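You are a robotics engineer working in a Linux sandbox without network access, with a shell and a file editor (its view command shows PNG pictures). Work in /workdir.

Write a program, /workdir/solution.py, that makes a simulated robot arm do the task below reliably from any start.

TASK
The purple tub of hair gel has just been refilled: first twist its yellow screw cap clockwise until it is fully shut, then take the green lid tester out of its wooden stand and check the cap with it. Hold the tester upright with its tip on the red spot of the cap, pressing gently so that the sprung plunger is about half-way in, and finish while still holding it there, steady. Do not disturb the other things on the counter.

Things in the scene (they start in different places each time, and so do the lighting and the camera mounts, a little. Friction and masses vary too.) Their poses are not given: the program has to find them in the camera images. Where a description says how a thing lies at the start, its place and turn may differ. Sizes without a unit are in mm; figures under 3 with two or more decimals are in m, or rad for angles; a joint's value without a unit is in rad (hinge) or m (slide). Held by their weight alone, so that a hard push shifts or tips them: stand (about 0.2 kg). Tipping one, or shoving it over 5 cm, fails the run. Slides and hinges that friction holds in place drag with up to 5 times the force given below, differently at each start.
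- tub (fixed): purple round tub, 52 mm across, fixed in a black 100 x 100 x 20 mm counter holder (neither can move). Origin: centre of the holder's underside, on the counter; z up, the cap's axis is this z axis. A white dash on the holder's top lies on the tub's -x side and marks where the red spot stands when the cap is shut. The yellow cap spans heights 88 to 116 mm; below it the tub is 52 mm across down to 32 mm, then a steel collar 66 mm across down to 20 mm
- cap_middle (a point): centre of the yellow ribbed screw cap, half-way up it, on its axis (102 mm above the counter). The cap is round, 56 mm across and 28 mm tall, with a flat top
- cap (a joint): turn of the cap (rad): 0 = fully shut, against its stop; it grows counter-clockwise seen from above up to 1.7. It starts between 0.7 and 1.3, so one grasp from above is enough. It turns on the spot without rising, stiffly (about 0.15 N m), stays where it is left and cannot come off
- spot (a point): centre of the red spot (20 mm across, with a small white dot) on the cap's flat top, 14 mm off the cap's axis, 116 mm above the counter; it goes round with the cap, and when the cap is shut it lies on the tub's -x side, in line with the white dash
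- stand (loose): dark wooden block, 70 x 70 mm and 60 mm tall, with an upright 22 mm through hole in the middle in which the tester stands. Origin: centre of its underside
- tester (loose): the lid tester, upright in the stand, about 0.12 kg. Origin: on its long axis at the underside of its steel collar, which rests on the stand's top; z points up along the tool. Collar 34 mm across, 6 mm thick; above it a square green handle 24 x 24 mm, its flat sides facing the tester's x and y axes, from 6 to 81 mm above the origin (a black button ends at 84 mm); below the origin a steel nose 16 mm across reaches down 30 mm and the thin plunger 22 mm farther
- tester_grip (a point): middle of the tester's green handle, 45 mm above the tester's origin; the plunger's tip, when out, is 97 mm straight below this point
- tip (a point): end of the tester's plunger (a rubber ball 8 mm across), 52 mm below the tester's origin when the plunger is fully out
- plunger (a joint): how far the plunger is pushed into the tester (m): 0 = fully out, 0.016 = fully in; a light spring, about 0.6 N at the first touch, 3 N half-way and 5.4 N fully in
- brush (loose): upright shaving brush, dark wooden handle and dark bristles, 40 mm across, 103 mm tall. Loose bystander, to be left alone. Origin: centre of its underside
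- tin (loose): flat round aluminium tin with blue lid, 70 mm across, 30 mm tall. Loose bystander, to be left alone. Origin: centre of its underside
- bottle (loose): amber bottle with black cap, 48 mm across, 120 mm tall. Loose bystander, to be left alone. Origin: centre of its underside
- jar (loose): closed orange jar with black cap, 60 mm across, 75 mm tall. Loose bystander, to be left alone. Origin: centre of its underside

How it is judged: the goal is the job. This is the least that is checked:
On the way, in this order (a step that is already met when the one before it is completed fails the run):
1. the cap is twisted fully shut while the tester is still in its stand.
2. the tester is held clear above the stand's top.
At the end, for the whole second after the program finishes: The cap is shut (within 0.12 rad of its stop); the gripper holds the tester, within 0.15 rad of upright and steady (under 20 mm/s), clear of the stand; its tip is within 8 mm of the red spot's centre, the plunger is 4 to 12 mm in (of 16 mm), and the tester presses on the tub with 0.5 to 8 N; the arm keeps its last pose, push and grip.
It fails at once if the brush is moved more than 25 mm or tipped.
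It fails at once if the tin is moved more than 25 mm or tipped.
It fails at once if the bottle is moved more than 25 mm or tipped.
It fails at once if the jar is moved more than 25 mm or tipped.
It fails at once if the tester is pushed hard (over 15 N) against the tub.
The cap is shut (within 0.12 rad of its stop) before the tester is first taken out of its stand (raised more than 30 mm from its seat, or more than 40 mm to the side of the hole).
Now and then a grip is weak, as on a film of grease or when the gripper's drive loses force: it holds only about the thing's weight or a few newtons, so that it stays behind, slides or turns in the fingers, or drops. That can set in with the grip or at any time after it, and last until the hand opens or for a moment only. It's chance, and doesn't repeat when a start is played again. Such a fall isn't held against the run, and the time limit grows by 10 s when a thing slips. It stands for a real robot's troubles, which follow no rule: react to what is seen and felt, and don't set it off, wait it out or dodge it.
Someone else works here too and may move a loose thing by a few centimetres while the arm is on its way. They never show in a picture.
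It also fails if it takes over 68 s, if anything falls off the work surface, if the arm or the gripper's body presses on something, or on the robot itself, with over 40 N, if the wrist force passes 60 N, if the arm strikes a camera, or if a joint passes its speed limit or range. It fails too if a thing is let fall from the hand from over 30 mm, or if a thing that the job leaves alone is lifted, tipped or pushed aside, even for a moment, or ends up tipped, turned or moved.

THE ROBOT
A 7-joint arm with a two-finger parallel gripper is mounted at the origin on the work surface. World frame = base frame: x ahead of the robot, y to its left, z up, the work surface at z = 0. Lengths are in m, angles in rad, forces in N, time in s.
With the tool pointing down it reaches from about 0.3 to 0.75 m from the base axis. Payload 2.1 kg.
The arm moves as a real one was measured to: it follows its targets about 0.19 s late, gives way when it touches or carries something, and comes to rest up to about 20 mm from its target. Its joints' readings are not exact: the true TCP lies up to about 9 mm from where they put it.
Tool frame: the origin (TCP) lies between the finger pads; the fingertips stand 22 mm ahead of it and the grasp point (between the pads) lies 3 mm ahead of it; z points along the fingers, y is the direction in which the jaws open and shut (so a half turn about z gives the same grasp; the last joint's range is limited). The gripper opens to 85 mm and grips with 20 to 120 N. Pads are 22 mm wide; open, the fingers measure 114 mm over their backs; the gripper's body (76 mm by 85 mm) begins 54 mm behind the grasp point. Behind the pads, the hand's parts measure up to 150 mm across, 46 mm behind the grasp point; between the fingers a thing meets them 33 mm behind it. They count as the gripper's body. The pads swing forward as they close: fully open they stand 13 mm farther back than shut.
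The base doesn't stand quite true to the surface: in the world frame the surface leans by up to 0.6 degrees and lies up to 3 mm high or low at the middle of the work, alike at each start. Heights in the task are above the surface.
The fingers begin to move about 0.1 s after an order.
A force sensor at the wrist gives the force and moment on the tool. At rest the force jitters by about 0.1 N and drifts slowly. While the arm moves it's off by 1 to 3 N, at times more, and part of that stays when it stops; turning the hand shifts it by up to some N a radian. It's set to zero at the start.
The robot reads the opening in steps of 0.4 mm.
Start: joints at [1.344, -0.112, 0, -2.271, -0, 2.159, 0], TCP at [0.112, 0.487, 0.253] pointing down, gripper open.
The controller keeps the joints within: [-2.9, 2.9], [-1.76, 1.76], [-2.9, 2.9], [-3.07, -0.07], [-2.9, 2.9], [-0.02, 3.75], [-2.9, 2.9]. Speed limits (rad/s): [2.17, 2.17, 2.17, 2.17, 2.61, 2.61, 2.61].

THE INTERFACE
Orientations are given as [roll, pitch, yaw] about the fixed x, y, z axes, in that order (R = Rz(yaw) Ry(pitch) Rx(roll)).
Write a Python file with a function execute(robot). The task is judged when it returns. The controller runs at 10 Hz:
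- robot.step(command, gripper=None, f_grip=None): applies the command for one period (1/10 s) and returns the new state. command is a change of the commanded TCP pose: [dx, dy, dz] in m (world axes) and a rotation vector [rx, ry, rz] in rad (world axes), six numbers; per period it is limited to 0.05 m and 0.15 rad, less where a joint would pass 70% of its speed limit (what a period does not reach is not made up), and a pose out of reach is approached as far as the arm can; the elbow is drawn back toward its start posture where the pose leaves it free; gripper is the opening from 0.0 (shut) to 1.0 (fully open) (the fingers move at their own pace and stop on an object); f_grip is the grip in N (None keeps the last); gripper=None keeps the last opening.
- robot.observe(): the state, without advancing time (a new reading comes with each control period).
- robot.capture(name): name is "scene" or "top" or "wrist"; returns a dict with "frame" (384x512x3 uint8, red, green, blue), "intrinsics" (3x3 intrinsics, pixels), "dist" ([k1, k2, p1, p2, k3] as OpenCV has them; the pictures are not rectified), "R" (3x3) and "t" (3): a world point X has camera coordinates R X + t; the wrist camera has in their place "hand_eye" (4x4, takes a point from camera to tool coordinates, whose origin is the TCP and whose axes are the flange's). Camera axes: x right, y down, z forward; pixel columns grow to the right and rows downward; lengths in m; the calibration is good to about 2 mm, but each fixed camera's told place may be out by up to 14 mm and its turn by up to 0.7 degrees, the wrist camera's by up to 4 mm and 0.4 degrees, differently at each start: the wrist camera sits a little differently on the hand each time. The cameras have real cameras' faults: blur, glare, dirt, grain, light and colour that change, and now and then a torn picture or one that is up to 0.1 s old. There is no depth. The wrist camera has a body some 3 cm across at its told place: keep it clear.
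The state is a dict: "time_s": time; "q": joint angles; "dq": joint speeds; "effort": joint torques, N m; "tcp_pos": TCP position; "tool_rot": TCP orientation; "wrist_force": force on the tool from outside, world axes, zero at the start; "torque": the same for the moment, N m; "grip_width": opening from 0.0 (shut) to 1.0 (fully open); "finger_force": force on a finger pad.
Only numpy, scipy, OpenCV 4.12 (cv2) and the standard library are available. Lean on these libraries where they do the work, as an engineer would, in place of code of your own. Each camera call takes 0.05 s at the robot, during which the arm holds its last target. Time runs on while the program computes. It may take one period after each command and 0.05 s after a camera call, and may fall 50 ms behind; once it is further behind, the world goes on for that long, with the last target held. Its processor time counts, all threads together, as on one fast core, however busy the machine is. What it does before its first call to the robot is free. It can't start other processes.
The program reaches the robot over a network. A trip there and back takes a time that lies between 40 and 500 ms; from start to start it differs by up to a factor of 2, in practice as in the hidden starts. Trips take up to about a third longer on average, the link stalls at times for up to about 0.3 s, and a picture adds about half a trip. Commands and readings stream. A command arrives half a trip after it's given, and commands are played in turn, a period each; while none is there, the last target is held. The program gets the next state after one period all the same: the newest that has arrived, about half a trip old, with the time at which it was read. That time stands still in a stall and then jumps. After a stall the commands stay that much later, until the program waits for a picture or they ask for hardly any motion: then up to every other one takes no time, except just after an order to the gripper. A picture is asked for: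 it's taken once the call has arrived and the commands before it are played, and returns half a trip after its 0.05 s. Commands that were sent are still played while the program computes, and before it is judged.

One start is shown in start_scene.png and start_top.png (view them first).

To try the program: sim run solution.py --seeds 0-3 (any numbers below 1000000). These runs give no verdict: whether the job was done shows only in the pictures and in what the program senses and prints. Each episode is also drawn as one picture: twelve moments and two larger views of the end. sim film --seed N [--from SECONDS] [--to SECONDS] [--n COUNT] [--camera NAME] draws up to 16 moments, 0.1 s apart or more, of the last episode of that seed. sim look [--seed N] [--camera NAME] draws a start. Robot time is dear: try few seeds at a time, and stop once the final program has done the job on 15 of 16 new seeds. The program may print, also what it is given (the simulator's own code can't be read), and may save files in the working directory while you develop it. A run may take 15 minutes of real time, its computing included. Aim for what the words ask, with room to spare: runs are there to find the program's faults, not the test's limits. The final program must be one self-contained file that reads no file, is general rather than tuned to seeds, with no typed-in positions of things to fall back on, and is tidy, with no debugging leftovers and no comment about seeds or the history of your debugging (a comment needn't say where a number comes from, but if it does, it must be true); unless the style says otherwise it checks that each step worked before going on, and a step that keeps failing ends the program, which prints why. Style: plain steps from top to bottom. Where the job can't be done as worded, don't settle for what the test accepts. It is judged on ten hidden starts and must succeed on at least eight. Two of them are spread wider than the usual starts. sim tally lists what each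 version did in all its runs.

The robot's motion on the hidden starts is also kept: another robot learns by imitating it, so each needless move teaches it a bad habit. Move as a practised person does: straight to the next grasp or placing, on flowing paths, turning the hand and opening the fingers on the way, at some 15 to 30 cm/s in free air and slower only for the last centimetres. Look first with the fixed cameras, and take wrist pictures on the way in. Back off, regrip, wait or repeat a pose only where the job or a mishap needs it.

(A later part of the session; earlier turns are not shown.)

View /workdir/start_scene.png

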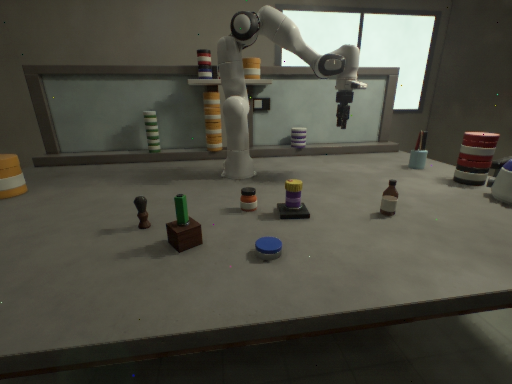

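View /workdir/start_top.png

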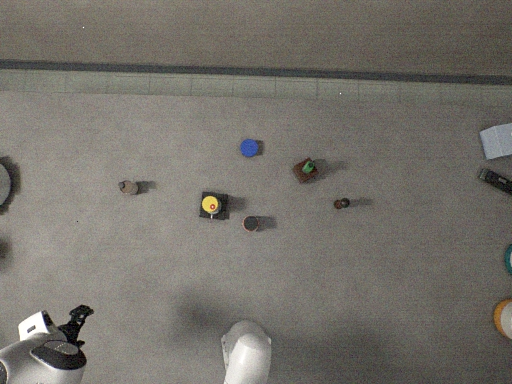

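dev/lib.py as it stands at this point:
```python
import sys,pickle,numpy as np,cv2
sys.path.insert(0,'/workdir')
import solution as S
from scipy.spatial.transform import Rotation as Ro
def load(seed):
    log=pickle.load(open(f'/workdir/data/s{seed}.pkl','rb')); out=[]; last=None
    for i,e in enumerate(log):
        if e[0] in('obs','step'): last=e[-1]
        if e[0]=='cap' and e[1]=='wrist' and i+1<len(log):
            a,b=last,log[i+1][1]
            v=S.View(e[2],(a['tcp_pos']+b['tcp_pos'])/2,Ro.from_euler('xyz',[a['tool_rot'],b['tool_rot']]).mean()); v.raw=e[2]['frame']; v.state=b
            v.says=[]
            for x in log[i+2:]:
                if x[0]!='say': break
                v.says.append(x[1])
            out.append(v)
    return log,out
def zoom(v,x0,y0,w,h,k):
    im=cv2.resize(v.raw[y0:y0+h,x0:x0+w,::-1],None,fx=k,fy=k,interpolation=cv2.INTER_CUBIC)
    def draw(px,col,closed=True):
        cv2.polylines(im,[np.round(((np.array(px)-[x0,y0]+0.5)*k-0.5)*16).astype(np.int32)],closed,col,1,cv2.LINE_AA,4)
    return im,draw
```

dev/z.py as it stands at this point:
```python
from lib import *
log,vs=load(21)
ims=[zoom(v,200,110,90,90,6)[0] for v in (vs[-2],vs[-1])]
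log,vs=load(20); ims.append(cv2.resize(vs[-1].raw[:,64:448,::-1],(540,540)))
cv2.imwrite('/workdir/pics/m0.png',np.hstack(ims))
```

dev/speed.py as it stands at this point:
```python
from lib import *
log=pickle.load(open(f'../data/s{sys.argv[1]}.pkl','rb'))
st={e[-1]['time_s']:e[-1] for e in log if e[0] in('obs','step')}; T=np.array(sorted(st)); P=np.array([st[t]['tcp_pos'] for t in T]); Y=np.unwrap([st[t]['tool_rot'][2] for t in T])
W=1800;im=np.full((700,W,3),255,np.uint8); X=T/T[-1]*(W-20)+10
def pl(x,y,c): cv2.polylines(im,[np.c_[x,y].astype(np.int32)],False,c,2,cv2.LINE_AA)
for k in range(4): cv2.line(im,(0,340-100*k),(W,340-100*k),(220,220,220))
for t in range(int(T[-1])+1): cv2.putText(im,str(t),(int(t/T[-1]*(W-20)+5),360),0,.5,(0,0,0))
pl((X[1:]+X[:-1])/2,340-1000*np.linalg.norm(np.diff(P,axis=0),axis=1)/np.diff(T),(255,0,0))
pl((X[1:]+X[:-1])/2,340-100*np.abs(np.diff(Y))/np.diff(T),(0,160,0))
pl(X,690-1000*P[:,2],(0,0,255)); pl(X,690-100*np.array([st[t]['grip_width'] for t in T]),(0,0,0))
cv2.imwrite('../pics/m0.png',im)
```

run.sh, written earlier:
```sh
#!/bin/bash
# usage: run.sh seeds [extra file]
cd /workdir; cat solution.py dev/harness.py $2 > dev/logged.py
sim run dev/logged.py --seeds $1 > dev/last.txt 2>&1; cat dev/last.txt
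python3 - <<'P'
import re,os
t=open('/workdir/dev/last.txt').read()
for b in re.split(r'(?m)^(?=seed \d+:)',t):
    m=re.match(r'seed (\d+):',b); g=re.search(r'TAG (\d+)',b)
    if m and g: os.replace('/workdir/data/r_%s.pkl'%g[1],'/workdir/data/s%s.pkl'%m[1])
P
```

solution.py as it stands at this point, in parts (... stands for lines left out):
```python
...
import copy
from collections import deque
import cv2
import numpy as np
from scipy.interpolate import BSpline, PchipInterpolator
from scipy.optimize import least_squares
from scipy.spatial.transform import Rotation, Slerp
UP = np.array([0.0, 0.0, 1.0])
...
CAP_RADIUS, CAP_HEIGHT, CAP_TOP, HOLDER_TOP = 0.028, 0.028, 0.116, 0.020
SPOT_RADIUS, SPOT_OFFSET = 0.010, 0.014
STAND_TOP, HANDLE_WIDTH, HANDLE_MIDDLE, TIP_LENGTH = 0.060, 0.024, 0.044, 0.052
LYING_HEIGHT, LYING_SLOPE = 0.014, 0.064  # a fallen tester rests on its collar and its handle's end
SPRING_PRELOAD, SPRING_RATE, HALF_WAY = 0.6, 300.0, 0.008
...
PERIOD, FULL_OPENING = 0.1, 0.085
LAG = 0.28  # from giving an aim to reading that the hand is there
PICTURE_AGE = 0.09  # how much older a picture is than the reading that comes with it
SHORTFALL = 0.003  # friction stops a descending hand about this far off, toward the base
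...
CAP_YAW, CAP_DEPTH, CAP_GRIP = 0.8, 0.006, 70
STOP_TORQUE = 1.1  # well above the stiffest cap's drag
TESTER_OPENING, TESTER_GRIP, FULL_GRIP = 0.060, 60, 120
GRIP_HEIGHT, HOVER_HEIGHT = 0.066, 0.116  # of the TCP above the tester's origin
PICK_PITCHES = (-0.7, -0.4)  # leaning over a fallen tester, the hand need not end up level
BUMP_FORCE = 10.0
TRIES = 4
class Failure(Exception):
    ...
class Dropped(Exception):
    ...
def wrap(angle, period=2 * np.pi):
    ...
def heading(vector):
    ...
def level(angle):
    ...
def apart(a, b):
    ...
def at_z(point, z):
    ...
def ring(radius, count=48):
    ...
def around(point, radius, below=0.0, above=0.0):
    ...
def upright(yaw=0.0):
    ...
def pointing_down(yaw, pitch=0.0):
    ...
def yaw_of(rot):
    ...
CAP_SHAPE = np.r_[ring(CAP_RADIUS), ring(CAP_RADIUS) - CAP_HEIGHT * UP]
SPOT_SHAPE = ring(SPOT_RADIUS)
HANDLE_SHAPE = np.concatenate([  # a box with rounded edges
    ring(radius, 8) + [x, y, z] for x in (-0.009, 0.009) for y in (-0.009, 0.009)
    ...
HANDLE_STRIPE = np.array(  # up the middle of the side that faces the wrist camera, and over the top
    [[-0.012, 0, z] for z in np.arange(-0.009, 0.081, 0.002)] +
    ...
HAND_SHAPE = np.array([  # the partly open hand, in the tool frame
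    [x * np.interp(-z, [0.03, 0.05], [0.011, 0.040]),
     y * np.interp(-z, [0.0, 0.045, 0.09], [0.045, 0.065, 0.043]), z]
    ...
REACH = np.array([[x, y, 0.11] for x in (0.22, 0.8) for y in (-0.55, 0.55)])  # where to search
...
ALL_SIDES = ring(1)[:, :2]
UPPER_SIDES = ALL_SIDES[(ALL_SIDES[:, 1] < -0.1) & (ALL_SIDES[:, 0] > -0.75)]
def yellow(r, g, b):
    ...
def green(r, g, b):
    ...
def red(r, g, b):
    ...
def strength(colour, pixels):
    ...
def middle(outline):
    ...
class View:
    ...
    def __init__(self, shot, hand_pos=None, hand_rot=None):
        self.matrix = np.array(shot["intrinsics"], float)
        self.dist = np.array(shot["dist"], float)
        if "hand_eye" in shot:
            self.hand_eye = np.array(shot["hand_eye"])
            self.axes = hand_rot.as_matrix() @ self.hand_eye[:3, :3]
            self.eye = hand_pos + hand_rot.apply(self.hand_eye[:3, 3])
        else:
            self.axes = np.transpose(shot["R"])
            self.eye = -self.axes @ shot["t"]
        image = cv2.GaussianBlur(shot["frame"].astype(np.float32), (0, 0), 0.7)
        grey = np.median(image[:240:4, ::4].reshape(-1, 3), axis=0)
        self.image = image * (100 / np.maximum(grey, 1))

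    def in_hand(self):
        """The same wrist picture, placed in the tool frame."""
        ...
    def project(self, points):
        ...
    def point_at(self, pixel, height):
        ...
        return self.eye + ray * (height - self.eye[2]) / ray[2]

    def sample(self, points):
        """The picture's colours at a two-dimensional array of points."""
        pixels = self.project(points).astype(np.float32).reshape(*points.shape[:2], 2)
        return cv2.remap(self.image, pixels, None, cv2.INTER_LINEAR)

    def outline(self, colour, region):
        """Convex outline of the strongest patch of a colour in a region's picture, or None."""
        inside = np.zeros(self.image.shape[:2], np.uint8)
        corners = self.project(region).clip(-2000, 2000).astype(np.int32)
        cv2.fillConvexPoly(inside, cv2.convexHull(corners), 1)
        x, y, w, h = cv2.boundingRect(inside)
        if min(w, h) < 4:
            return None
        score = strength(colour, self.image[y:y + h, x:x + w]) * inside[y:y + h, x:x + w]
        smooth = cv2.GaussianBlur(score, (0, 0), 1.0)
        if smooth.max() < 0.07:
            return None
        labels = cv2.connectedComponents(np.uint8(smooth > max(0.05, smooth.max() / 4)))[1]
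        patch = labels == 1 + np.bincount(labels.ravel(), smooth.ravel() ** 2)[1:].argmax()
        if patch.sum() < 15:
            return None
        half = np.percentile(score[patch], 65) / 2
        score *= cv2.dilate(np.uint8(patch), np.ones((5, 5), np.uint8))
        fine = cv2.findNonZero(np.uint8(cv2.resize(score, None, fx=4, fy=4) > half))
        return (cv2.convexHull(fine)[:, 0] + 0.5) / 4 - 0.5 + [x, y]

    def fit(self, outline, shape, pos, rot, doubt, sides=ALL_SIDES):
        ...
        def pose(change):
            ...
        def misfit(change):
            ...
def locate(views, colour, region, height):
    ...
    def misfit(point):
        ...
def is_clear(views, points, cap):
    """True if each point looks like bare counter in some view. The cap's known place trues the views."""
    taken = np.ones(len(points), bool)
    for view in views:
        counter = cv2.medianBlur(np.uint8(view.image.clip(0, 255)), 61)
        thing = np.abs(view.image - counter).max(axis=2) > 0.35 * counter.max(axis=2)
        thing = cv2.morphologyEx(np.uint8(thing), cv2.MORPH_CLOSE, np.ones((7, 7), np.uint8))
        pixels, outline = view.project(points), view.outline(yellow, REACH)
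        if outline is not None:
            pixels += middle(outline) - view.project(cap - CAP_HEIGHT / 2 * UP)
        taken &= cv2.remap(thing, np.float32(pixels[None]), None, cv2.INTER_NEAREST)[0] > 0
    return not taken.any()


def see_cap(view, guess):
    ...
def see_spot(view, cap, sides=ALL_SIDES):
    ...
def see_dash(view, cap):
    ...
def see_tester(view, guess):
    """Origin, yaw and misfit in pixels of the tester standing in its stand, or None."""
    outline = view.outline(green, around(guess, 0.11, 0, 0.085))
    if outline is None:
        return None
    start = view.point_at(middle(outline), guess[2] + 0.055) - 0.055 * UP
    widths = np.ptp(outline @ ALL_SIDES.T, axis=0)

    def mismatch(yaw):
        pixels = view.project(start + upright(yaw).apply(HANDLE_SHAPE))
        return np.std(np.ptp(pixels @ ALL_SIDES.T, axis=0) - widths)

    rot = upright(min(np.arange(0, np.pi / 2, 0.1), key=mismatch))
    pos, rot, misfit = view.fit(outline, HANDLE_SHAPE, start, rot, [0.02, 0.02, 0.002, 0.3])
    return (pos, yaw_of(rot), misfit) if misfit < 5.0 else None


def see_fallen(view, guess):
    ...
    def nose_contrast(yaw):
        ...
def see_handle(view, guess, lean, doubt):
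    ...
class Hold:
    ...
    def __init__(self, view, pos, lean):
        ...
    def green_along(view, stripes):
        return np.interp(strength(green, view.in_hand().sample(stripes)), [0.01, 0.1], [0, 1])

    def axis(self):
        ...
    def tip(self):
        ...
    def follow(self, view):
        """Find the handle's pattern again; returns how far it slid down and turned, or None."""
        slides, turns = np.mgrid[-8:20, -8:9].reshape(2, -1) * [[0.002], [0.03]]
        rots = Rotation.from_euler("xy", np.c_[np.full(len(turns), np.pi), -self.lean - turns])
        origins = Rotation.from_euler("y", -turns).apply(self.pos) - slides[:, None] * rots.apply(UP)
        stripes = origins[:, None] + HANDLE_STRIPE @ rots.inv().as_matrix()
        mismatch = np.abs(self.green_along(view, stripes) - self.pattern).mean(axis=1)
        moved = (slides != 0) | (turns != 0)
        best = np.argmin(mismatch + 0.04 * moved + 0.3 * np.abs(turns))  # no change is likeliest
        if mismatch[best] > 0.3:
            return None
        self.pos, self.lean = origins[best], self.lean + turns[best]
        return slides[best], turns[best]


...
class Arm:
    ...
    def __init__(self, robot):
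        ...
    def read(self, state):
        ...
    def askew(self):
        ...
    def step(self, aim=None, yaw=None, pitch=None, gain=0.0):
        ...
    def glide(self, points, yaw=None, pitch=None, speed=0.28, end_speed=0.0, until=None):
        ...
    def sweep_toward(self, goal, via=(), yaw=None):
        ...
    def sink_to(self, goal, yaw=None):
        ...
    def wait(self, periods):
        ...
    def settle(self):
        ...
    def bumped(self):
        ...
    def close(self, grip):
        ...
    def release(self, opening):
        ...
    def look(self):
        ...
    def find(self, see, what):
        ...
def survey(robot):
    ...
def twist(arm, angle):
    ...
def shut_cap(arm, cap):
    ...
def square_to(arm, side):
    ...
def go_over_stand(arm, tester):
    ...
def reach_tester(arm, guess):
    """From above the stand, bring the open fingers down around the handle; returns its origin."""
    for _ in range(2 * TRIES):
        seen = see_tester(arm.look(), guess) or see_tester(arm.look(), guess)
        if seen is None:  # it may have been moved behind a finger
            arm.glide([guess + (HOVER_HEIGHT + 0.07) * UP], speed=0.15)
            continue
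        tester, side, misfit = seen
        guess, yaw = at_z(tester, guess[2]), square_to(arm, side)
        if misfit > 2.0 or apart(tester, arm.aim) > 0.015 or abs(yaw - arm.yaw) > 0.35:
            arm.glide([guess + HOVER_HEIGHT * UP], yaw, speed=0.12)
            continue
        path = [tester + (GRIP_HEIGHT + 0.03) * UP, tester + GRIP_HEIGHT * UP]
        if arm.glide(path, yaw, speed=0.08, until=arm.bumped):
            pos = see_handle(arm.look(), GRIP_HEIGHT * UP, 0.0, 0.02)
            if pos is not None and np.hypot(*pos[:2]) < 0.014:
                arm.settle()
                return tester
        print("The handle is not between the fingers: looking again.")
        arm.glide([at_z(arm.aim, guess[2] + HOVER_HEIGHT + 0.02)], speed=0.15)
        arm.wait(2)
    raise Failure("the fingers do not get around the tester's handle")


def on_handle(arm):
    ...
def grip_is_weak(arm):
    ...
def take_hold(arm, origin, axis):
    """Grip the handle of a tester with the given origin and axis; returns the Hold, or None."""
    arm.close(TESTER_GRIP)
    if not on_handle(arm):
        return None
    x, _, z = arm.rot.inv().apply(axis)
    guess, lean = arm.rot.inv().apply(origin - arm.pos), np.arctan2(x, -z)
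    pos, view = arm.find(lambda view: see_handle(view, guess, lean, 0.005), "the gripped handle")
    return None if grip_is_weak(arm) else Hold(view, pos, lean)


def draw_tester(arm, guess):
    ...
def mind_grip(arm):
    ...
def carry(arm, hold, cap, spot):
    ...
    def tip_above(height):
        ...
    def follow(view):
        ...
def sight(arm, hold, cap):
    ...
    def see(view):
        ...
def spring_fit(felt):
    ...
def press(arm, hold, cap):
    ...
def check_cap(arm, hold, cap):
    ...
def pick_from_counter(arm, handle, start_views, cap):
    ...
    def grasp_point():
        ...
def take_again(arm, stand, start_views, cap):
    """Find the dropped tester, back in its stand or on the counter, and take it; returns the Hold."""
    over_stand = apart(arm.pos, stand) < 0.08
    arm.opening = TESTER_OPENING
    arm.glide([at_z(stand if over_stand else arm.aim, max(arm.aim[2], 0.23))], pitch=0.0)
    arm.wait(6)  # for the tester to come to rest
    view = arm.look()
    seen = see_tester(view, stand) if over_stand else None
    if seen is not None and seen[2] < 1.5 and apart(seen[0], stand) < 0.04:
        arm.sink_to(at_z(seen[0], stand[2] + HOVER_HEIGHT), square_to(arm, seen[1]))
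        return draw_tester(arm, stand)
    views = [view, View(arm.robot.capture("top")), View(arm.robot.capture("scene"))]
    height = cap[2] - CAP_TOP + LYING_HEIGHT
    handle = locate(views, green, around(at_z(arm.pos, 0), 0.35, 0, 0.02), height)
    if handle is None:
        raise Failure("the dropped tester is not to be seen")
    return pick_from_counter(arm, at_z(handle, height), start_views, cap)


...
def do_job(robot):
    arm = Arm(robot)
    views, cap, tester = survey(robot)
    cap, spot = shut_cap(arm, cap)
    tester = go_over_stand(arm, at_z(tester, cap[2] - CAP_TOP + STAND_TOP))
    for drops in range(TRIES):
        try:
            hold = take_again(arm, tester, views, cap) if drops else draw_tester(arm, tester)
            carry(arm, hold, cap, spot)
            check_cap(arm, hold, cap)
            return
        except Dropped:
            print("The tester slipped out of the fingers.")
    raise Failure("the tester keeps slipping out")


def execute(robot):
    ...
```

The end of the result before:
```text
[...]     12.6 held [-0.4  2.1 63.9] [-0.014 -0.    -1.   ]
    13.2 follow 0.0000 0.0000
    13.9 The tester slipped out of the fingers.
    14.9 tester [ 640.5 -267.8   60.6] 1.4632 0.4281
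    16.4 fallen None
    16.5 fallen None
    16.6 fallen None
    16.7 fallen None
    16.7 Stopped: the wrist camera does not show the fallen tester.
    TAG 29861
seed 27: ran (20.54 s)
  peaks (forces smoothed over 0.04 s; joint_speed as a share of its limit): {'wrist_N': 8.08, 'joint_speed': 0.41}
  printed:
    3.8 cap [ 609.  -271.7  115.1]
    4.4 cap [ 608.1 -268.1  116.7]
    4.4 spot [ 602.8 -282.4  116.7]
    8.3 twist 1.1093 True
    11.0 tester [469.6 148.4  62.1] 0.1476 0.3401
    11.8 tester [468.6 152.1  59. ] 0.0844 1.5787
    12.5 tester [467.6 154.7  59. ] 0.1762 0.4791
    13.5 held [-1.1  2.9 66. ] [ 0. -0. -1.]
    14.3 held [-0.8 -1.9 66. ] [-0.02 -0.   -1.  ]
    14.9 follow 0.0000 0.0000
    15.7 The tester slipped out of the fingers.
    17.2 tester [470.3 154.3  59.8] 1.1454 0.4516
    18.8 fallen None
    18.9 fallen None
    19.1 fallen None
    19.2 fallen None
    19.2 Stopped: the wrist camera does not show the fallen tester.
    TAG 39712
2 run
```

```bash
cd /workdir/dev; cat > z.py <<'EOF'
from lib import *
import re
ims=[]
for seed in sys.argv[1:]:
  log,vs=load(seed)
  for v in vs:
    if v.says and v.says[0].startswith('tester [') and len(ims)<12:
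        p=np.array(re.findall(r'\[([^\]]*)\]',v.says[0])[0].split(),float)/1000
        c=v.project(p+[0,0,.05])[0].astype(int)
        im,draw=zoom(v,c[0]-30,c[1]-30,60,60,5)
        draw(v.outline(S.green,S.around(p,0.11,0,0.085)),(255,0,255))
        sc=cv2.applyColorMap(cv2.resize(np.clip(S.strength(S.green,v.image[c[1]-30:c[1]+30,c[0]-30:c[0]+30])*800+40,0,255).astype(np.uint8),None,fx=5,fy=5),cv2.COLORMAP_TURBO)
        ims.append(np.vstack([im,sc]))
while len(ims)%6: ims.append(0*ims[0])
cv2.imwrite('/workdir/pics/m0.png',np.vstack([np.hstack(ims[i:i+6]) for i in range(0,len(ims),6)]))
EOF
python3 z.py 26 27
```

View /workdir/pics/m0.png

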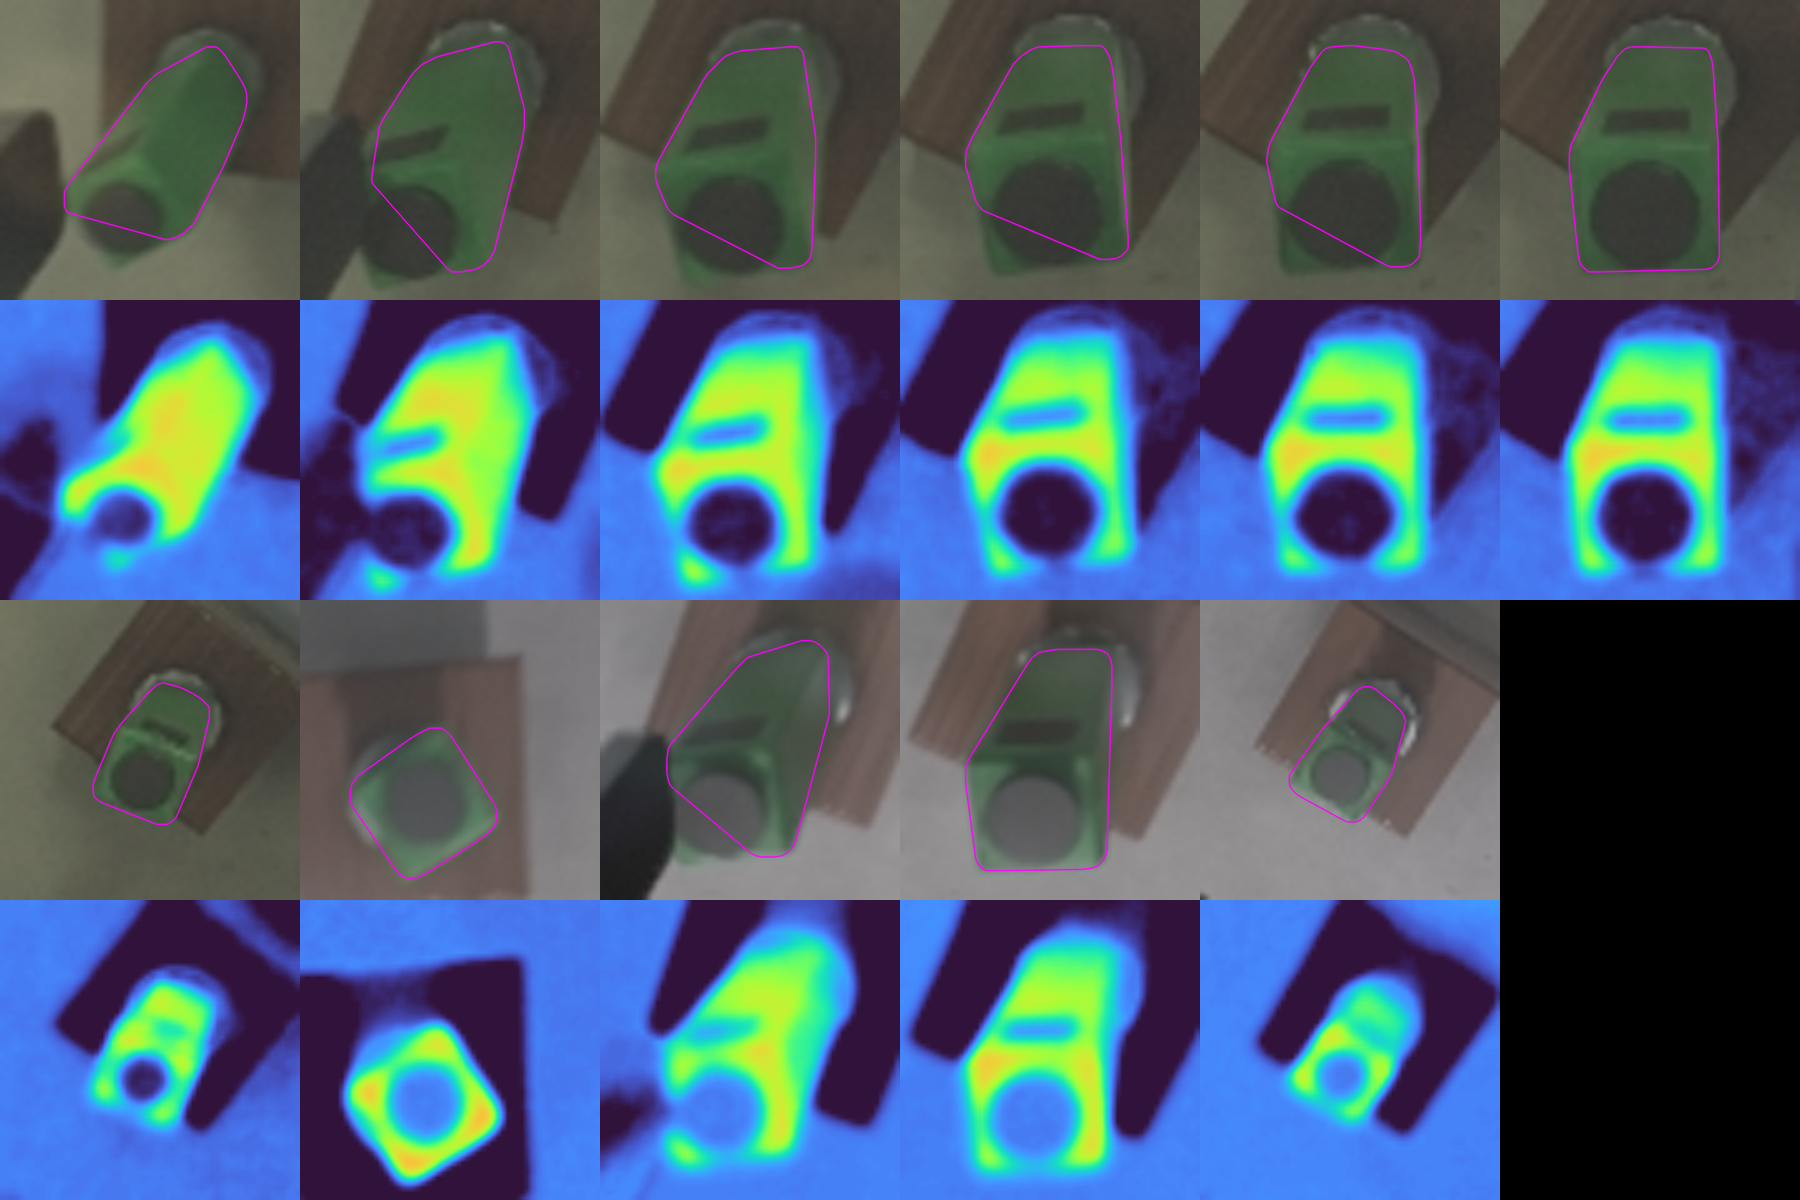

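```bash
cd /workdir; cp solution.py dev/v4.py; python3 - <<'EOF'
s=open('solution.py').read()
def rep(a,b):
    global s
    assert s.count(a)==1,a
    s=s.replace(a,b)
rep('''    def outline(self, colour, region):
        """Convex outline of the strongest patch of a colour in a region's picture, or None."""
''','''    def outline(self, colour, region, gap=1):
        """Convex outline of the strongest patch of a colour in a region's picture, or None.

        Pieces less than gap pixels apart count as one patch.
        """
''')
rep('''        labels = cv2.connectedComponents(np.uint8(smooth > max(0.05, smooth.max() / 4)))[1]
''','''        coloured = np.uint8(smooth > max(0.04, smooth.max() / 4))
        labels = cv2.connectedComponents(cv2.dilate(coloured, np.ones((gap, gap))))[1] * coloured
''')
rep("np.ones((5, 5), np.uint8)","np.ones((5, 5))")
rep("np.ones((7, 7), np.uint8)","np.ones((7, 7))")
rep("around(guess, 0.11, 0, 0.085))","around(guess, 0.11, 0, 0.085), gap=11)  # the button splits it")
rep('''    for drops in range(TRIES):
        try:
            hold = take_again(arm, tester, views, cap) if drops else draw_tester(arm, tester)
''','''    hold = draw_tester(arm, tester)
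    stand = at_z(arm.aim, tester[2])
    for drops in range(TRIES):
        try:
            if drops:
                hold = take_again(arm, stand, views, cap)
''')
open('solution.py','w').write(s)
EOF
cd dev; cat > an3.py <<'EOF'
from lib import *
import re, v4
for seed in range(2,28):
    log,vs=load(seed); o=[]
    for v in vs:
        if v.says and v.says[0].startswith('tester ['):
            p=np.array(re.findall(r'\[([^\]]*)\]',v.says[0])[0].split(),float)/1000; p[2]=0.06
            w=v4.View.__new__(v4.View); w.__dict__=dict(v.__dict__); w.outline_=w.outline
            old=lambda c,r,gap=1,w=w: v4.View.outline(w,c,r)
            a=v4.see_tester(w,p); b=S.see_tester(v,p)
            o.append('%.1f>%.1f y%.2f>%.2f d%.1f'%(a[2],b[2],a[1]%(np.pi/2),b[1]%(np.pi/2),1000*S.apart(a[0],b[0])))
    print(seed,' | '.join(o))
EOF
python3 an3.py
```

```text
2 0.4>0.4 y0.96>0.96 d0.0 | 0.3>0.3 y0.96>0.96 d0.0 | 1.5>0.4 y0.95>0.94 d0.3
3 0.6>0.6 y0.96>0.96 d0.0 | 0.4>0.4 y1.06>1.06 d0.0
4 0.4>0.4 y1.16>1.16 d0.0 | 0.4>0.4 y1.13>1.13 d0.0
5 0.5>0.5 y0.95>0.95 d0.0 | 0.4>0.4 y0.94>0.94 d0.0 | 0.4>0.4 y0.94>0.94 d0.0
6 0.5>0.5 y0.62>0.62 d0.0 | 1.5>0.3 y0.74>0.73 d0.5
7 0.3>0.3 y1.55>1.55 d0.0 | 0.6>0.6 y0.11>0.11 d0.0
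8 0.3>0.3 y0.97>0.97 d0.0 | 0.5>0.5 y1.03>1.03 d0.0
9 0.6>0.6 y1.37>1.37 d0.1 | 0.4>0.4 y1.40>1.40 d0.0
10 0.4>0.4 y0.57>0.57 d0.0 | 0.3>0.3 y0.53>0.53 d0.0
11 0.4>0.4 y1.35>1.35 d0.0 | 0.4>0.4 y1.44>1.44 d0.0 | 0.4>0.4 y1.50>1.50 d0.0 | 0.3>0.3 y1.48>1.48 d0.0
12 0.9>0.9 y0.54>0.54 d0.0 | 0.5>0.5 y0.62>0.62 d0.0
13 0.6>0.6 y0.43>0.43 d0.0 | 0.5>0.5 y0.40>0.40 d0.0 | 0.5>0.5 y0.40>0.40 d0.0
14 0.3>0.4 y0.53>0.53 d0.1 | 0.5>0.5 y0.49>0.49 d0.0
15 0.6>0.6 y1.41>1.41 d0.0 | 0.6>0.6 y1.46>1.46 d0.0
16 0.4>0.3 y1.41>1.41 d0.1 | 0.5>0.5 y0.03>0.02 d0.0
17 0.5>0.5 y1.11>1.11 d0.0 | 0.4>0.4 y1.14>1.14 d0.0
18 0.7>0.7 y0.66>0.65 d0.0 | 0.4>0.4 y0.68>0.68 d0.0
19 0.3>0.3 y1.41>1.41 d0.0 | 0.3>0.3 y1.49>1.49 d0.1
20 0.9>0.9 y0.35>0.35 d0.0 | 0.5>0.5 y0.33>0.33 d0.0
21 0.4>0.4 y0.18>0.18 d0.0 | 0.6>0.6 y0.23>0.23 d0.0
22 0.8>0.7 y0.36>0.36 d0.0 | 0.6>0.6 y0.37>0.37 d0.0
23 0.3>0.3 y0.66>0.66 d0.0 | 0.4>0.4 y0.67>0.67 d0.0
24 0.4>0.4 y0.15>0.15 d0.0 | 0.4>0.4 y0.17>0.17 d0.0
25 0.3>0.3 y0.18>0.18 d0.0 | 0.4>0.4 y0.18>0.18 d0.0
26 1.0>1.0 y0.14>0.15 d0.2 | 2.3>0.9 y0.03>0.18 d1.4 | 2.0>0.7 y0.23>0.27 d0.3 | 2.3>0.9 y0.25>0.26 d0.6 | 2.3>1.0 y0.25>0.26 d0.4 | 0.6>0.6 y0.28>0.28 d0.0 | 0.4>0.4 y1.46>1.46 d0.0
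27 0.4>0.4 y0.15>0.15 d0.0 | 1.6>0.5 y0.10>0.09 d0.6 | 0.5>0.5 y0.17>0.18 d0.1 | 0.4>0.4 y1.15>1.15 d0.1
```

```bash
cd /workdir/dev; cat > stress.py <<'EOF'
from lib import *
import re, collections
rng=np.random.default_rng(0)
def degr(v,mode):
    f=v.raw.astype(np.float32)
    if mode=='grain': f=f+cv2.GaussianBlur(rng.normal(0,14,f.shape).astype(np.float32),(0,0),0.5)
    if mode=='glare':
        y,x=np.mgrid[:384,:512]; f=f+110*np.exp(-((x-250)**2+(y-200)**2)/2/110**2)[...,None]
    if mode=='dark': f=f*0.4+rng.normal(0,2.5,f.shape)
    if mode=='blur': f=cv2.GaussianBlur(f,(0,0),1.6)
    w=S.copy.copy(v); im=cv2.GaussianBlur(f.clip(0,255).astype(np.float32),(0,0),0.7); w.image=im*(100/np.median(im[:240:4,::4].reshape(-1,3),axis=0)); return w
res=collections.defaultdict(list)
for seed in [22,23,24,25,26,27,18,19,20,21]+list(range(6,18)):
    log,vs=load(seed); hold={}
    for v in vs:
        for s in v.says:
            k=s.split()[0]; m=re.findall(r'\[([^\]]*)\]',s)
            if k not in('cap','tester','spot','held') or not m: continue
            p=np.array(m[0].split(),float)/1000; inh=v.state['finger_force']>30
            if k=='held':
                ax=np.array(m[1].split(),float); lean=np.arctan2(ax[0],-ax[2])
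                if lean>0.3: continue
            f={'cap':lambda w:S.see_cap(w,p),'tester':lambda w:(lambda r:None if r is None or r[2]>2 else r[0])(S.see_tester(w,np.r_[p[:2],.06])),
               'spot':lambda w:S.see_spot(w,p,S.UPPER_SIDES if inh else S.ALL_SIDES),'held':lambda w:S.see_handle(w,p,lean,0.005)}[k]
            a=f(v)
            for mode in('grain','glare','dark','blur'):
                w=degr(v,mode); b=f(w)
                if a is not None: res[k,mode].append(np.nan if b is None else 1000*np.linalg.norm(a-b))
                if k=='cap':
                    d0,d1=S.see_dash(v,p),S.see_dash(w,p)
                    if d0 is not None: res['dash',mode].append(np.nan if d1 is None else 100*abs(S.wrap(d0-d1)))
                if k=='held' and inh and mode not in hold: hold[mode]=S.Hold(w,p,lean)
                elif k=='spot' and inh and mode in hold and v.state['tool_rot'][1]**2<.1:
                    h=S.copy.copy(hold[mode]); t=h.tip(); r=h.follow(w); res['follow',mode].append(np.nan if r is None else 1000*S.apart(t,h.tip()))
for k in sorted(res):
    r=np.array(res[k]); print(k,'n',len(r),'none',np.isnan(r).sum(),'median %.1f p95 %.1f max %.1f'%(np.nanmedian(r),np.nanpercentile(r,95),np.nanmax(r)))
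EOF
python3 stress.py
```

```text
('cap', 'blur') n 46 none 0 median 0.4 p95 1.0 max 1.7
('cap', 'dark') n 46 none 0 median 1.7 p95 4.1 max 5.9
('cap', 'glare') n 46 none 3 median 2.3 p95 5.6 max 5.9
('cap', 'grain') n 46 none 0 median 2.6 p95 6.8 max 8.1
('dash', 'blur') n 44 none 0 median 0.0 p95 0.0 max 0.0
('dash', 'dark') n 44 none 0 median 0.0 p95 0.0 max 3.5
('dash', 'glare') n 44 none 0 median 0.0 p95 0.0 max 0.0
('dash', 'grain') n 44 none 0 median 0.0 p95 0.0 max 3.5
('follow', 'blur') n 35 none 0 median 0.0 p95 0.0 max 3.6
('follow', 'dark') n 35 none 0 median 0.0 p95 2.1 max 7.1
('follow', 'glare') n 35 none 3 median 0.0 p95 0.0 max 0.0
('follow', 'grain') n 35 none 0 median 0.0 p95 10.0 max 10.7
('held', 'blur') n 89 none 0 median 0.5 p95 0.8 max 1.1
('held', 'dark') n 89 none 0 median 0.6 p95 1.5 max 2.4
('held', 'glare') n 89 none 7 median 0.5 p95 6.0 max 33.1
('held', 'grain') n 89 none 0 median 1.1 p95 3.1 max 25.9
('spot', 'blur') n 66 none 0 median 0.2 p95 0.6 max 2.0
('spot', 'dark') n 66 none 0 median 0.2 p95 0.6 max 1.9
('spot', 'glare') n 66 none 4 median 0.4 p95 1.1 max 1.7
('spot', 'grain') n 66 none 1 median 0.3 p95 1.2 max 5.5
('tester', 'blur') n 54 none 1 median 0.4 p95 1.2 max 1.6
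('tester', 'dark') n 54 none 1 median 1.2 p95 3.4 max 5.2
('tester', 'glare') n 54 none 15 median 1.0 p95 3.5 max 6.7
('tester', 'grain') n 54 none 15 median 1.9 p95 5.1 max 5.5
```

```bash
cd /workdir; python3 - <<'EOF'
s=open('solution.py').read()
def rep(a,b):
    global s
    assert s.count(a)==1,a
    s=s.replace(a,b)
rep('''            self.eye = hand_pos + hand_rot.apply(self.hand_eye[:3, 3])
''','''            self.eye = hand_pos + hand_rot.apply(self.hand_eye[:3, 3])
            self.faintest = 0.04  # a shape fit will weed out false patches
''')
rep('''            self.eye = -self.axes @ shot["t"]
        image = cv2.GaussianBlur(shot["frame"].astype(np.float32), (0, 0), 0.7)
        grey = np.median(image[:240:4, ::4].reshape(-1, 3), axis=0)
        self.image = image * (100 / np.maximum(grey, 1))
''','''            self.eye = -self.axes @ shot["t"]
            self.faintest = 0.07
        image = shot["frame"].astype(np.float32)
        image *= 100 / np.median(image[:240:4, ::4].reshape(-1, 3), axis=0).clip(1)
        grain = np.abs(image[:240:4, 2::4] - image[:240:4, ::4]).clip(0, 30).mean()
        self.image = cv2.GaussianBlur(image, (0, 0), np.interp(grain, [3, 10], [0.7, 1.5]))
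''')
rep("if smooth.max() < 0.07:","if smooth.max() < self.faintest:")
rep("np.uint8(smooth > max(0.04, smooth.max() / 4))","np.uint8(smooth > smooth.max() / 3)")
rep('''        return np.interp(strength(green, view.in_hand().sample(stripes)), [0.01, 0.1], [0, 1])
''','''        score = strength(green, view.in_hand().sample(stripes))
        return np.interp(score / max(np.percentile(score, 80), 0.04), [0.05, 0.5], [0, 1])
''')
open('solution.py','w').write(s)
t=open('dev/stress.py').read()
i=t.index("    w=S.copy.copy(v); im="); j=t.index("\n",i)
t=t[:i]+"    w=S.View(dict(frame=f.clip(0,255).astype(np.uint8),intrinsics=v.matrix,dist=v.dist,hand_eye=v.hand_eye),np.zeros(3),Ro.identity()); w.axes,w.eye=v.axes,v.eye; return w"+t[j:]
t=t.replace("('grain','glare','dark','blur')","('none','grain','glare','dark')")
open('dev/stress.py','w').write(t)
EOF
cd dev; python3 stress.py; python3 an3.py | tr '|' '\n' | awk '{split($(NF-2),a,">"); d=substr($NF,2); if (a[2]>0.9||d>0.7) print}'; cat > an4.py <<'EOF'
from lib import *
import v4,glob
for f in sorted(glob.glob('../data/p_*.pkl'))+sorted(glob.glob('../data/s*.pkl')):
    d=pickle.load(open(f,'rb')); shots=[d['top'],d['scene']] if isinstance(d,dict) else [e[2] for e in d if e[0]=='cap'][:2]
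    o=[]
    for c,h in(('yellow',.102),('green',.104)):
        a=S.locate([S.View(s) for s in shots],getattr(S,c),S.REACH,h); b=v4.locate([v4.View(s) for s in shots],getattr(v4,c),S.REACH,h)
        o.append(round(1000*S.apart(a,b)))
    print(o,end=' ')
g=[]
for seed in range(2,28):
    im=load(seed)[1][1].raw.astype(np.float32); im*=100/np.median(im[:240:4,::4].reshape(-1,3),axis=0); g.append(round(float(np.abs(im[:240:4,2::4]-im[:240:4,::4]).clip(0,30).mean()),1))
print('\ngrain',g)
EOF
python3 an4.py
```

```text
('cap', 'dark') n 46 none 0 median 0.6 p95 1.8 max 2.3
('cap', 'glare') n 46 none 3 median 2.5 p95 4.6 max 6.0
('cap', 'grain') n 46 none 0 median 1.4 p95 3.2 max 3.9
('cap', 'none') n 46 none 0 median 0.0 p95 0.0 max 0.0
('dash', 'dark') n 44 none 0 median 0.0 p95 0.0 max 0.0
('dash', 'glare') n 44 none 0 median 0.0 p95 0.0 max 0.0
('dash', 'grain') n 44 none 0 median 0.0 p95 3.0 max 3.5
('dash', 'none') n 44 none 0 median 0.0 p95 0.0 max 0.0
('follow', 'dark') n 35 none 0 median 0.0 p95 4.6 max 10.7
('follow', 'glare') n 35 none 0 median 0.0 p95 16.7 max 19.7
('follow', 'grain') n 35 none 0 median 0.0 p95 9.7 max 17.9
('follow', 'none') n 35 none 0 median 0.0 p95 0.0 max 0.0
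('held', 'dark') n 89 none 0 median 0.4 p95 1.6 max 4.4
('held', 'glare') n 89 none 1 median 0.7 p95 7.7 max 31.3
('held', 'grain') n 89 none 0 median 0.9 p95 2.9 max 26.0
('held', 'none') n 89 none 0 median 0.0 p95 0.0 max 0.0
('spot', 'dark') n 66 none 0 median 0.1 p95 0.4 max 1.3
('spot', 'glare') n 66 none 2 median 0.3 p95 1.2 max 2.2
('spot', 'grain') n 66 none 0 median 0.3 p95 1.0 max 2.1
('spot', 'none') n 66 none 0 median 0.0 p95 0.0 max 0.0
('tester', 'dark') n 54 none 1 median 0.7 p95 1.9 max 2.3
('tester', 'glare') n 54 none 12 median 0.9 p95 2.8 max 6.2
('tester', 'grain') n 54 none 3 median 1.3 p95 3.2 max 4.6
('tester', 'none') n 54 none 0 median 0.0 p95 0.0 max 0.0
26 1.0>1.0 y0.17>0.17 d0.0 
 2.3>0.9 y0.03>0.18 d1.6 
 2.3>1.0 y0.24>0.26 d0.5 
[0, 1] [0, 0] [0, 0] [0, 0] [0, 0] [0, 0] [0, 0] [0, 0] [0, 0] [0, 0] [0, 0] [0, 1] [0, 0] [0, 0] [0, 0] [0, 0] [0, 1] [0, 0] [0, 0] [0, 0] [0, 1] [0, 1] [0, 0] [0, 0] [0, 0] [0, 0] [0, 1] [0, 0] [0, 1] [0, 0] [0, 0] [0, 0] [0, 0] [0, 0] [0, 0] [0, 0] [0, 0] [0, 0] [0, 0] [0, 0] [0, 0] [0, 0] [0, 0] [0, 0] [0, 0] [0, 0] 
grain [1.5, 1.8, 1.4, 1.8, 2.6, 1.5, 1.3, 1.5, 1.4, 2.1, 1.6, 1.4, 2.0, 1.4, 1.4, 1.4, 1.6, 1.8, 1.8, 1.8, 1.9, 1.3, 1.5, 1.5, 1.5, 1.5]
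```

```bash
cd /workdir; python3 - <<'EOF'
s=open('solution.py').read()
i=s.index("        mismatch = np.abs(self.green_along(view, stripes)"); j=s.index("        self.pos, self.lean = origins[best]")
s=s[:i]+'''        differences = np.abs(self.green_along(view, stripes) - self.pattern)
        # Only the handle's top end has edges sharp enough to tell whether it moved at all.
        at_top = differences[:, HANDLE_STRIPE[:, 2] > 0.05].mean(axis=1)
        best = np.argmin(np.abs(slides) + np.abs(turns))
        if at_top[best] > at_top.min() + 0.1:
            best = np.argmin(differences.mean(axis=1) + at_top + np.abs(turns))
        if at_top[best] > 0.3:
            return None
'''+s[j:]
open('solution.py','w').write(s)
t=open('dev/stress.py').read()
t=t.replace("if lean>0.3: continue","if lean>0.3 or not inh: continue").replace("if k not in('cap','tester','spot','held') or","if k not in('spot','held') or")
t=t.replace("                if k=='cap':","                if k=='held' and b is not None and np.linalg.norm(a-b)>0.004: print(seed,mode,np.round(1000*(b-a),1))\n                if k=='cap':")
open('dev/stress2.py','w').write(t)
EOF
cd dev; python3 stress2.py | grep -v spot; cat > an5.py <<'EOF'
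from lib import *
import re
for seed in range(6,28):
    log,vs=load(seed); hold=None; o=[]; prev=0
    for v in vs:
        if v.says and v.says[0].startswith('held') and v.state['finger_force']>30 and (hold is None or v.state['tcp_pos'][2]<0.06 or seed>=24):
            p,ax=[np.array(x.split(),float) for x in re.findall(r'\[([^\]]*)\]',v.says[0])[:2]]
            hold=S.Hold(v,p/1000,np.arctan2(ax[0],-ax[2])); o.append('N'); continue
        if hold is not None and (v.state['finger_force']>5 or (v.says and v.says[0].startswith('follow'))):
            r=hold.follow(v); o.append('.' if r==(0,0) else str(None if r is None else np.round(r,3)))
    print(seed,''.join(o),end=' | ')
EOF
python3 an5.py
```

```text
22 grain [13.5 -0.4  0. ]
26 glare [22.3  5.   0. ]
21 glare [5.4 2.5 0. ]
7 glare [10.4  2.1  0. ]
7 glare [27.   7.8  0. ]
7 glare [29.1 11.7  0. ]
8 grain [3.4 7.  0. ]
('follow', 'dark') n 35 none 0 median 0.0 p95 0.0 max 0.0
('follow', 'glare') n 35 none 0 median 0.0 p95 0.0 max 0.0
('follow', 'grain') n 35 none 0 median 0.0 p95 0.0 max 6.9
('follow', 'none') n 35 none 0 median 0.0 p95 0.0 max 0.0
('held', 'dark') n 76 none 0 median 0.5 p95 1.6 max 2.9
('held', 'glare') n 76 none 1 median 0.6 p95 7.3 max 31.3
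('held', 'grain') n 76 none 0 median 0.8 p95 2.3 max 13.5
('held', 'none') n 76 none 0 median 0.0 p95 0.0 max 0.0
6 N..... | 7 N.... | 8 N.... | 9 N..... | 10 N.... | 11 N..... | 12 N.... | 13 N[0.002 0.   ].... | 14 N..... | 15 N.... | 16 N.... | 17 N.... | 18 N. | 19 N.N...[-0.002  0.   ]. | 20 N. | 21 N.N... | 22 N.... | 23 N.... | 24 N[0.01 0.  ]N.... | 25 N[0.014 0.   ]N.... | 26 N. | 27 N. |
```

```bash
cd /workdir; python3 - <<'EOF'
s=open('solution.py').read()
def rep(a,b):
    global s
    assert s.count(a)==1,a
    s=s.replace(a,b)
rep('''    pos, view = arm.find(lambda view: see_handle(view, guess, lean, 0.005), "the gripped handle")
''','''    view = arm.look()
    pos = see_handle(view, guess, lean, 0.005)
    if pos is None or np.any(np.abs(pos - guess)[:2] > [0.006, 0.010]):  # glare on its lower end
        pos = guess * [1, 0, 1]
''')
rep('''    for _ in range(2 * TRIES):
        seen = see_tester''','''    doubted = None
    for attempt in range(2 * TRIES):
        seen = see_tester''')
rep("if misfit > 2.0 or apart","if misfit > 2.0 + attempt / 2 or apart")
rep('''            pos = see_handle(arm.look(), GRIP_HEIGHT * UP, 0.0, 0.02)
            if pos is not None and np.hypot(*pos[:2]) < 0.014:
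                arm.settle()
                return tester
        print("The handle is not between the fingers: looking again.")
''','''            pos = see_handle(arm.look(), GRIP_HEIGHT * UP, 0.0, 0.02)
            confirmed = doubted is not None and apart(tester, doubted) < 0.005
            if confirmed or (pos is not None and np.hypot(*pos[:2]) < 0.014):
                arm.settle()
                return tester
        print("The handle does not seem to be between the fingers: looking again.")
        doubted = tester
''')
open('solution.py','w').write(s)
EOF
dev/run.sh 26 dev/moved.py | grep -v -e drawn -e locate; dev/run.sh 28-29 | grep -v -e drawn -e locate; cd dev; python3 speed.py 28
```

View /workdir/pics/m0.png

```text
seed 26: ran (24.0 s, 0.09 s of it while the program computed)
  peaks (forces smoothed over 0.04 s; joint_speed as a share of its limit): {'wrist_N': 15.84, 'joint_speed': 0.41}
  printed:
    2.6 cap [534.1 100.4 115.9]
    3.2 cap [532.8 100.1 116.6]
    3.2 spot [522.   89.1 116.6]
    6.5 twist 0.9007 True
    8.7 tester [ 636.6 -267.1   59.5] 1.7374 1.0714
    9.4 tester [ 636.5 -262.    59.8] 0.0203 2.2983
    10.0 tester [ 636.  -260.2   60.6] 0.2756 0.7323
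    10.8 held [-1.4  3.2 66. ] [ 0. -0. -1.]
    11.6 held [ 0.7  2.4 63.5] [-0.014 -0.    -1.   ]
    12.3 follow 0.0000 0.0000
    13.2 The tester slipped out of the fingers.
    14.4 tester [ 639.4 -268.3   60.1] 0.4390 0.7140
    15.6 tester [ 638.9 -264.1   61.4] 0.4600 0.7805
    16.4 held [-3.3  0.6 66. ] [ 0. -0. -1.]
    17.1 held [ 0.3  2.6 63.9] [-0.011 -0.    -1.   ]
    17.8 follow 0.0000 0.0000
    20.0 follow 0.0000 0.0000
    20.0 spot [521.7  95.9 116.6]
    20.4 follow 0.0000 0.0000
    20.4 spot [520.9  98.3 116.6]
    22.4 press -0.0033 0.0070
    22.6 follow 0.0000 0.0000
    22.6 spot [520.7  98.7 113.3]
    22.6 Plunger 7.0 mm in, tip 0.3 mm off, tilt 0.02 rad.
    22.6 Done: the cap is shut and the tester is held on the spot.
    TAG 29861
1 run
seed 28: ran (22.28 s, 0.05 s of it while the program computed)
  peaks (forces smoothed over 0.04 s; joint_speed as a share of its limit): {'wrist_N': 12.28, 'joint_speed': 0.39}
  printed:
    2.3 cap [522.3 318.8 111.8]
    3.1 cap [515.  321.7 112.6]
    3.1 spot [501.5 312.6 112.6]
    6.3 twist 0.6323 True
    9.1 tester None
    9.7 tester [ 581.4 -173.5   56.9] 1.0929 1.6949
    10.5 tester [ 584.7 -179.4   54.1] 1.5106 1.3555
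    11.2 tester [ 587.5 -178.2   53. ] 0.4087 2.2361
    12.0 tester [ 581.1 -172.7   57.9] 0.8797 0.7260
    12.8 tester [ 580.  -170.9   58.7] 1.0031 0.7512
    13.8 held [ 2.   0.9 66. ] [ 0. -0. -1.]
    14.6 held [ 6.3  4.2 64.3] [-0.004 -0.    -1.   ]
    15.3 follow 0.0000 0.0000
    18.0 follow 0.0000 0.0000
    18.0 spot [501.5 318.7 112.6]
    18.6 follow 0.0000 0.0000
    18.6 spot [500.8 320.5 112.6]
    20.7 press -0.0011 0.0088
    20.9 follow 0.0000 0.0000
    20.9 spot [500.6 321.7 111.4]
    20.9 Plunger 8.8 mm in, tip 2.2 mm off, tilt 0.02 rad.
    20.9 Done: the cap is shut and the tester is held on the spot.
    TAG 42692
seed 29: ran (19.4 s, 0.05 s of it while the program computed)
  peaks (forces smoothed over 0.04 s; joint_speed as a share of its limit): {'wrist_N': 12.71, 'joint_speed': 0.43}
  printed:
    2.0 cap [396.7 230.6 115. ]
    2.5 cap [395.4 229.2 116.9]
    2.5 spot [384.7 218.  116.9]
    5.9 twist 1.1255 True
    8.9 tester [ 465.7 -361.1   59.1] 0.4842 0.8806
    9.9 tester [ 463.9 -370.9   58.9] 0.6511 0.5026
    10.8 held [-1.1 -3.1 66. ] [ 0. -0. -1.]
    11.5 held [ 1.5 -0.2 64.2] [-0.017 -0.    -1.   ]
    12.1 follow 0.0000 0.0000
    15.2 follow 0.0000 0.0000
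    15.2 spot [385.3 220.7 116.9]
    15.7 follow 0.0000 0.0000
    15.7 spot [383.7 224.3 116.9]
    17.9 press -0.0074 0.0068
    18.1 follow 0.0000 0.0000
    18.1 spot [383.8 223.4 109.4]
    18.1 Plunger 6.8 mm in, tip 0.7 mm off, tilt 0.02 rad.
    18.1 Done: the cap is shut and the tester is held on the spot.
    TAG 79778
2 run
```

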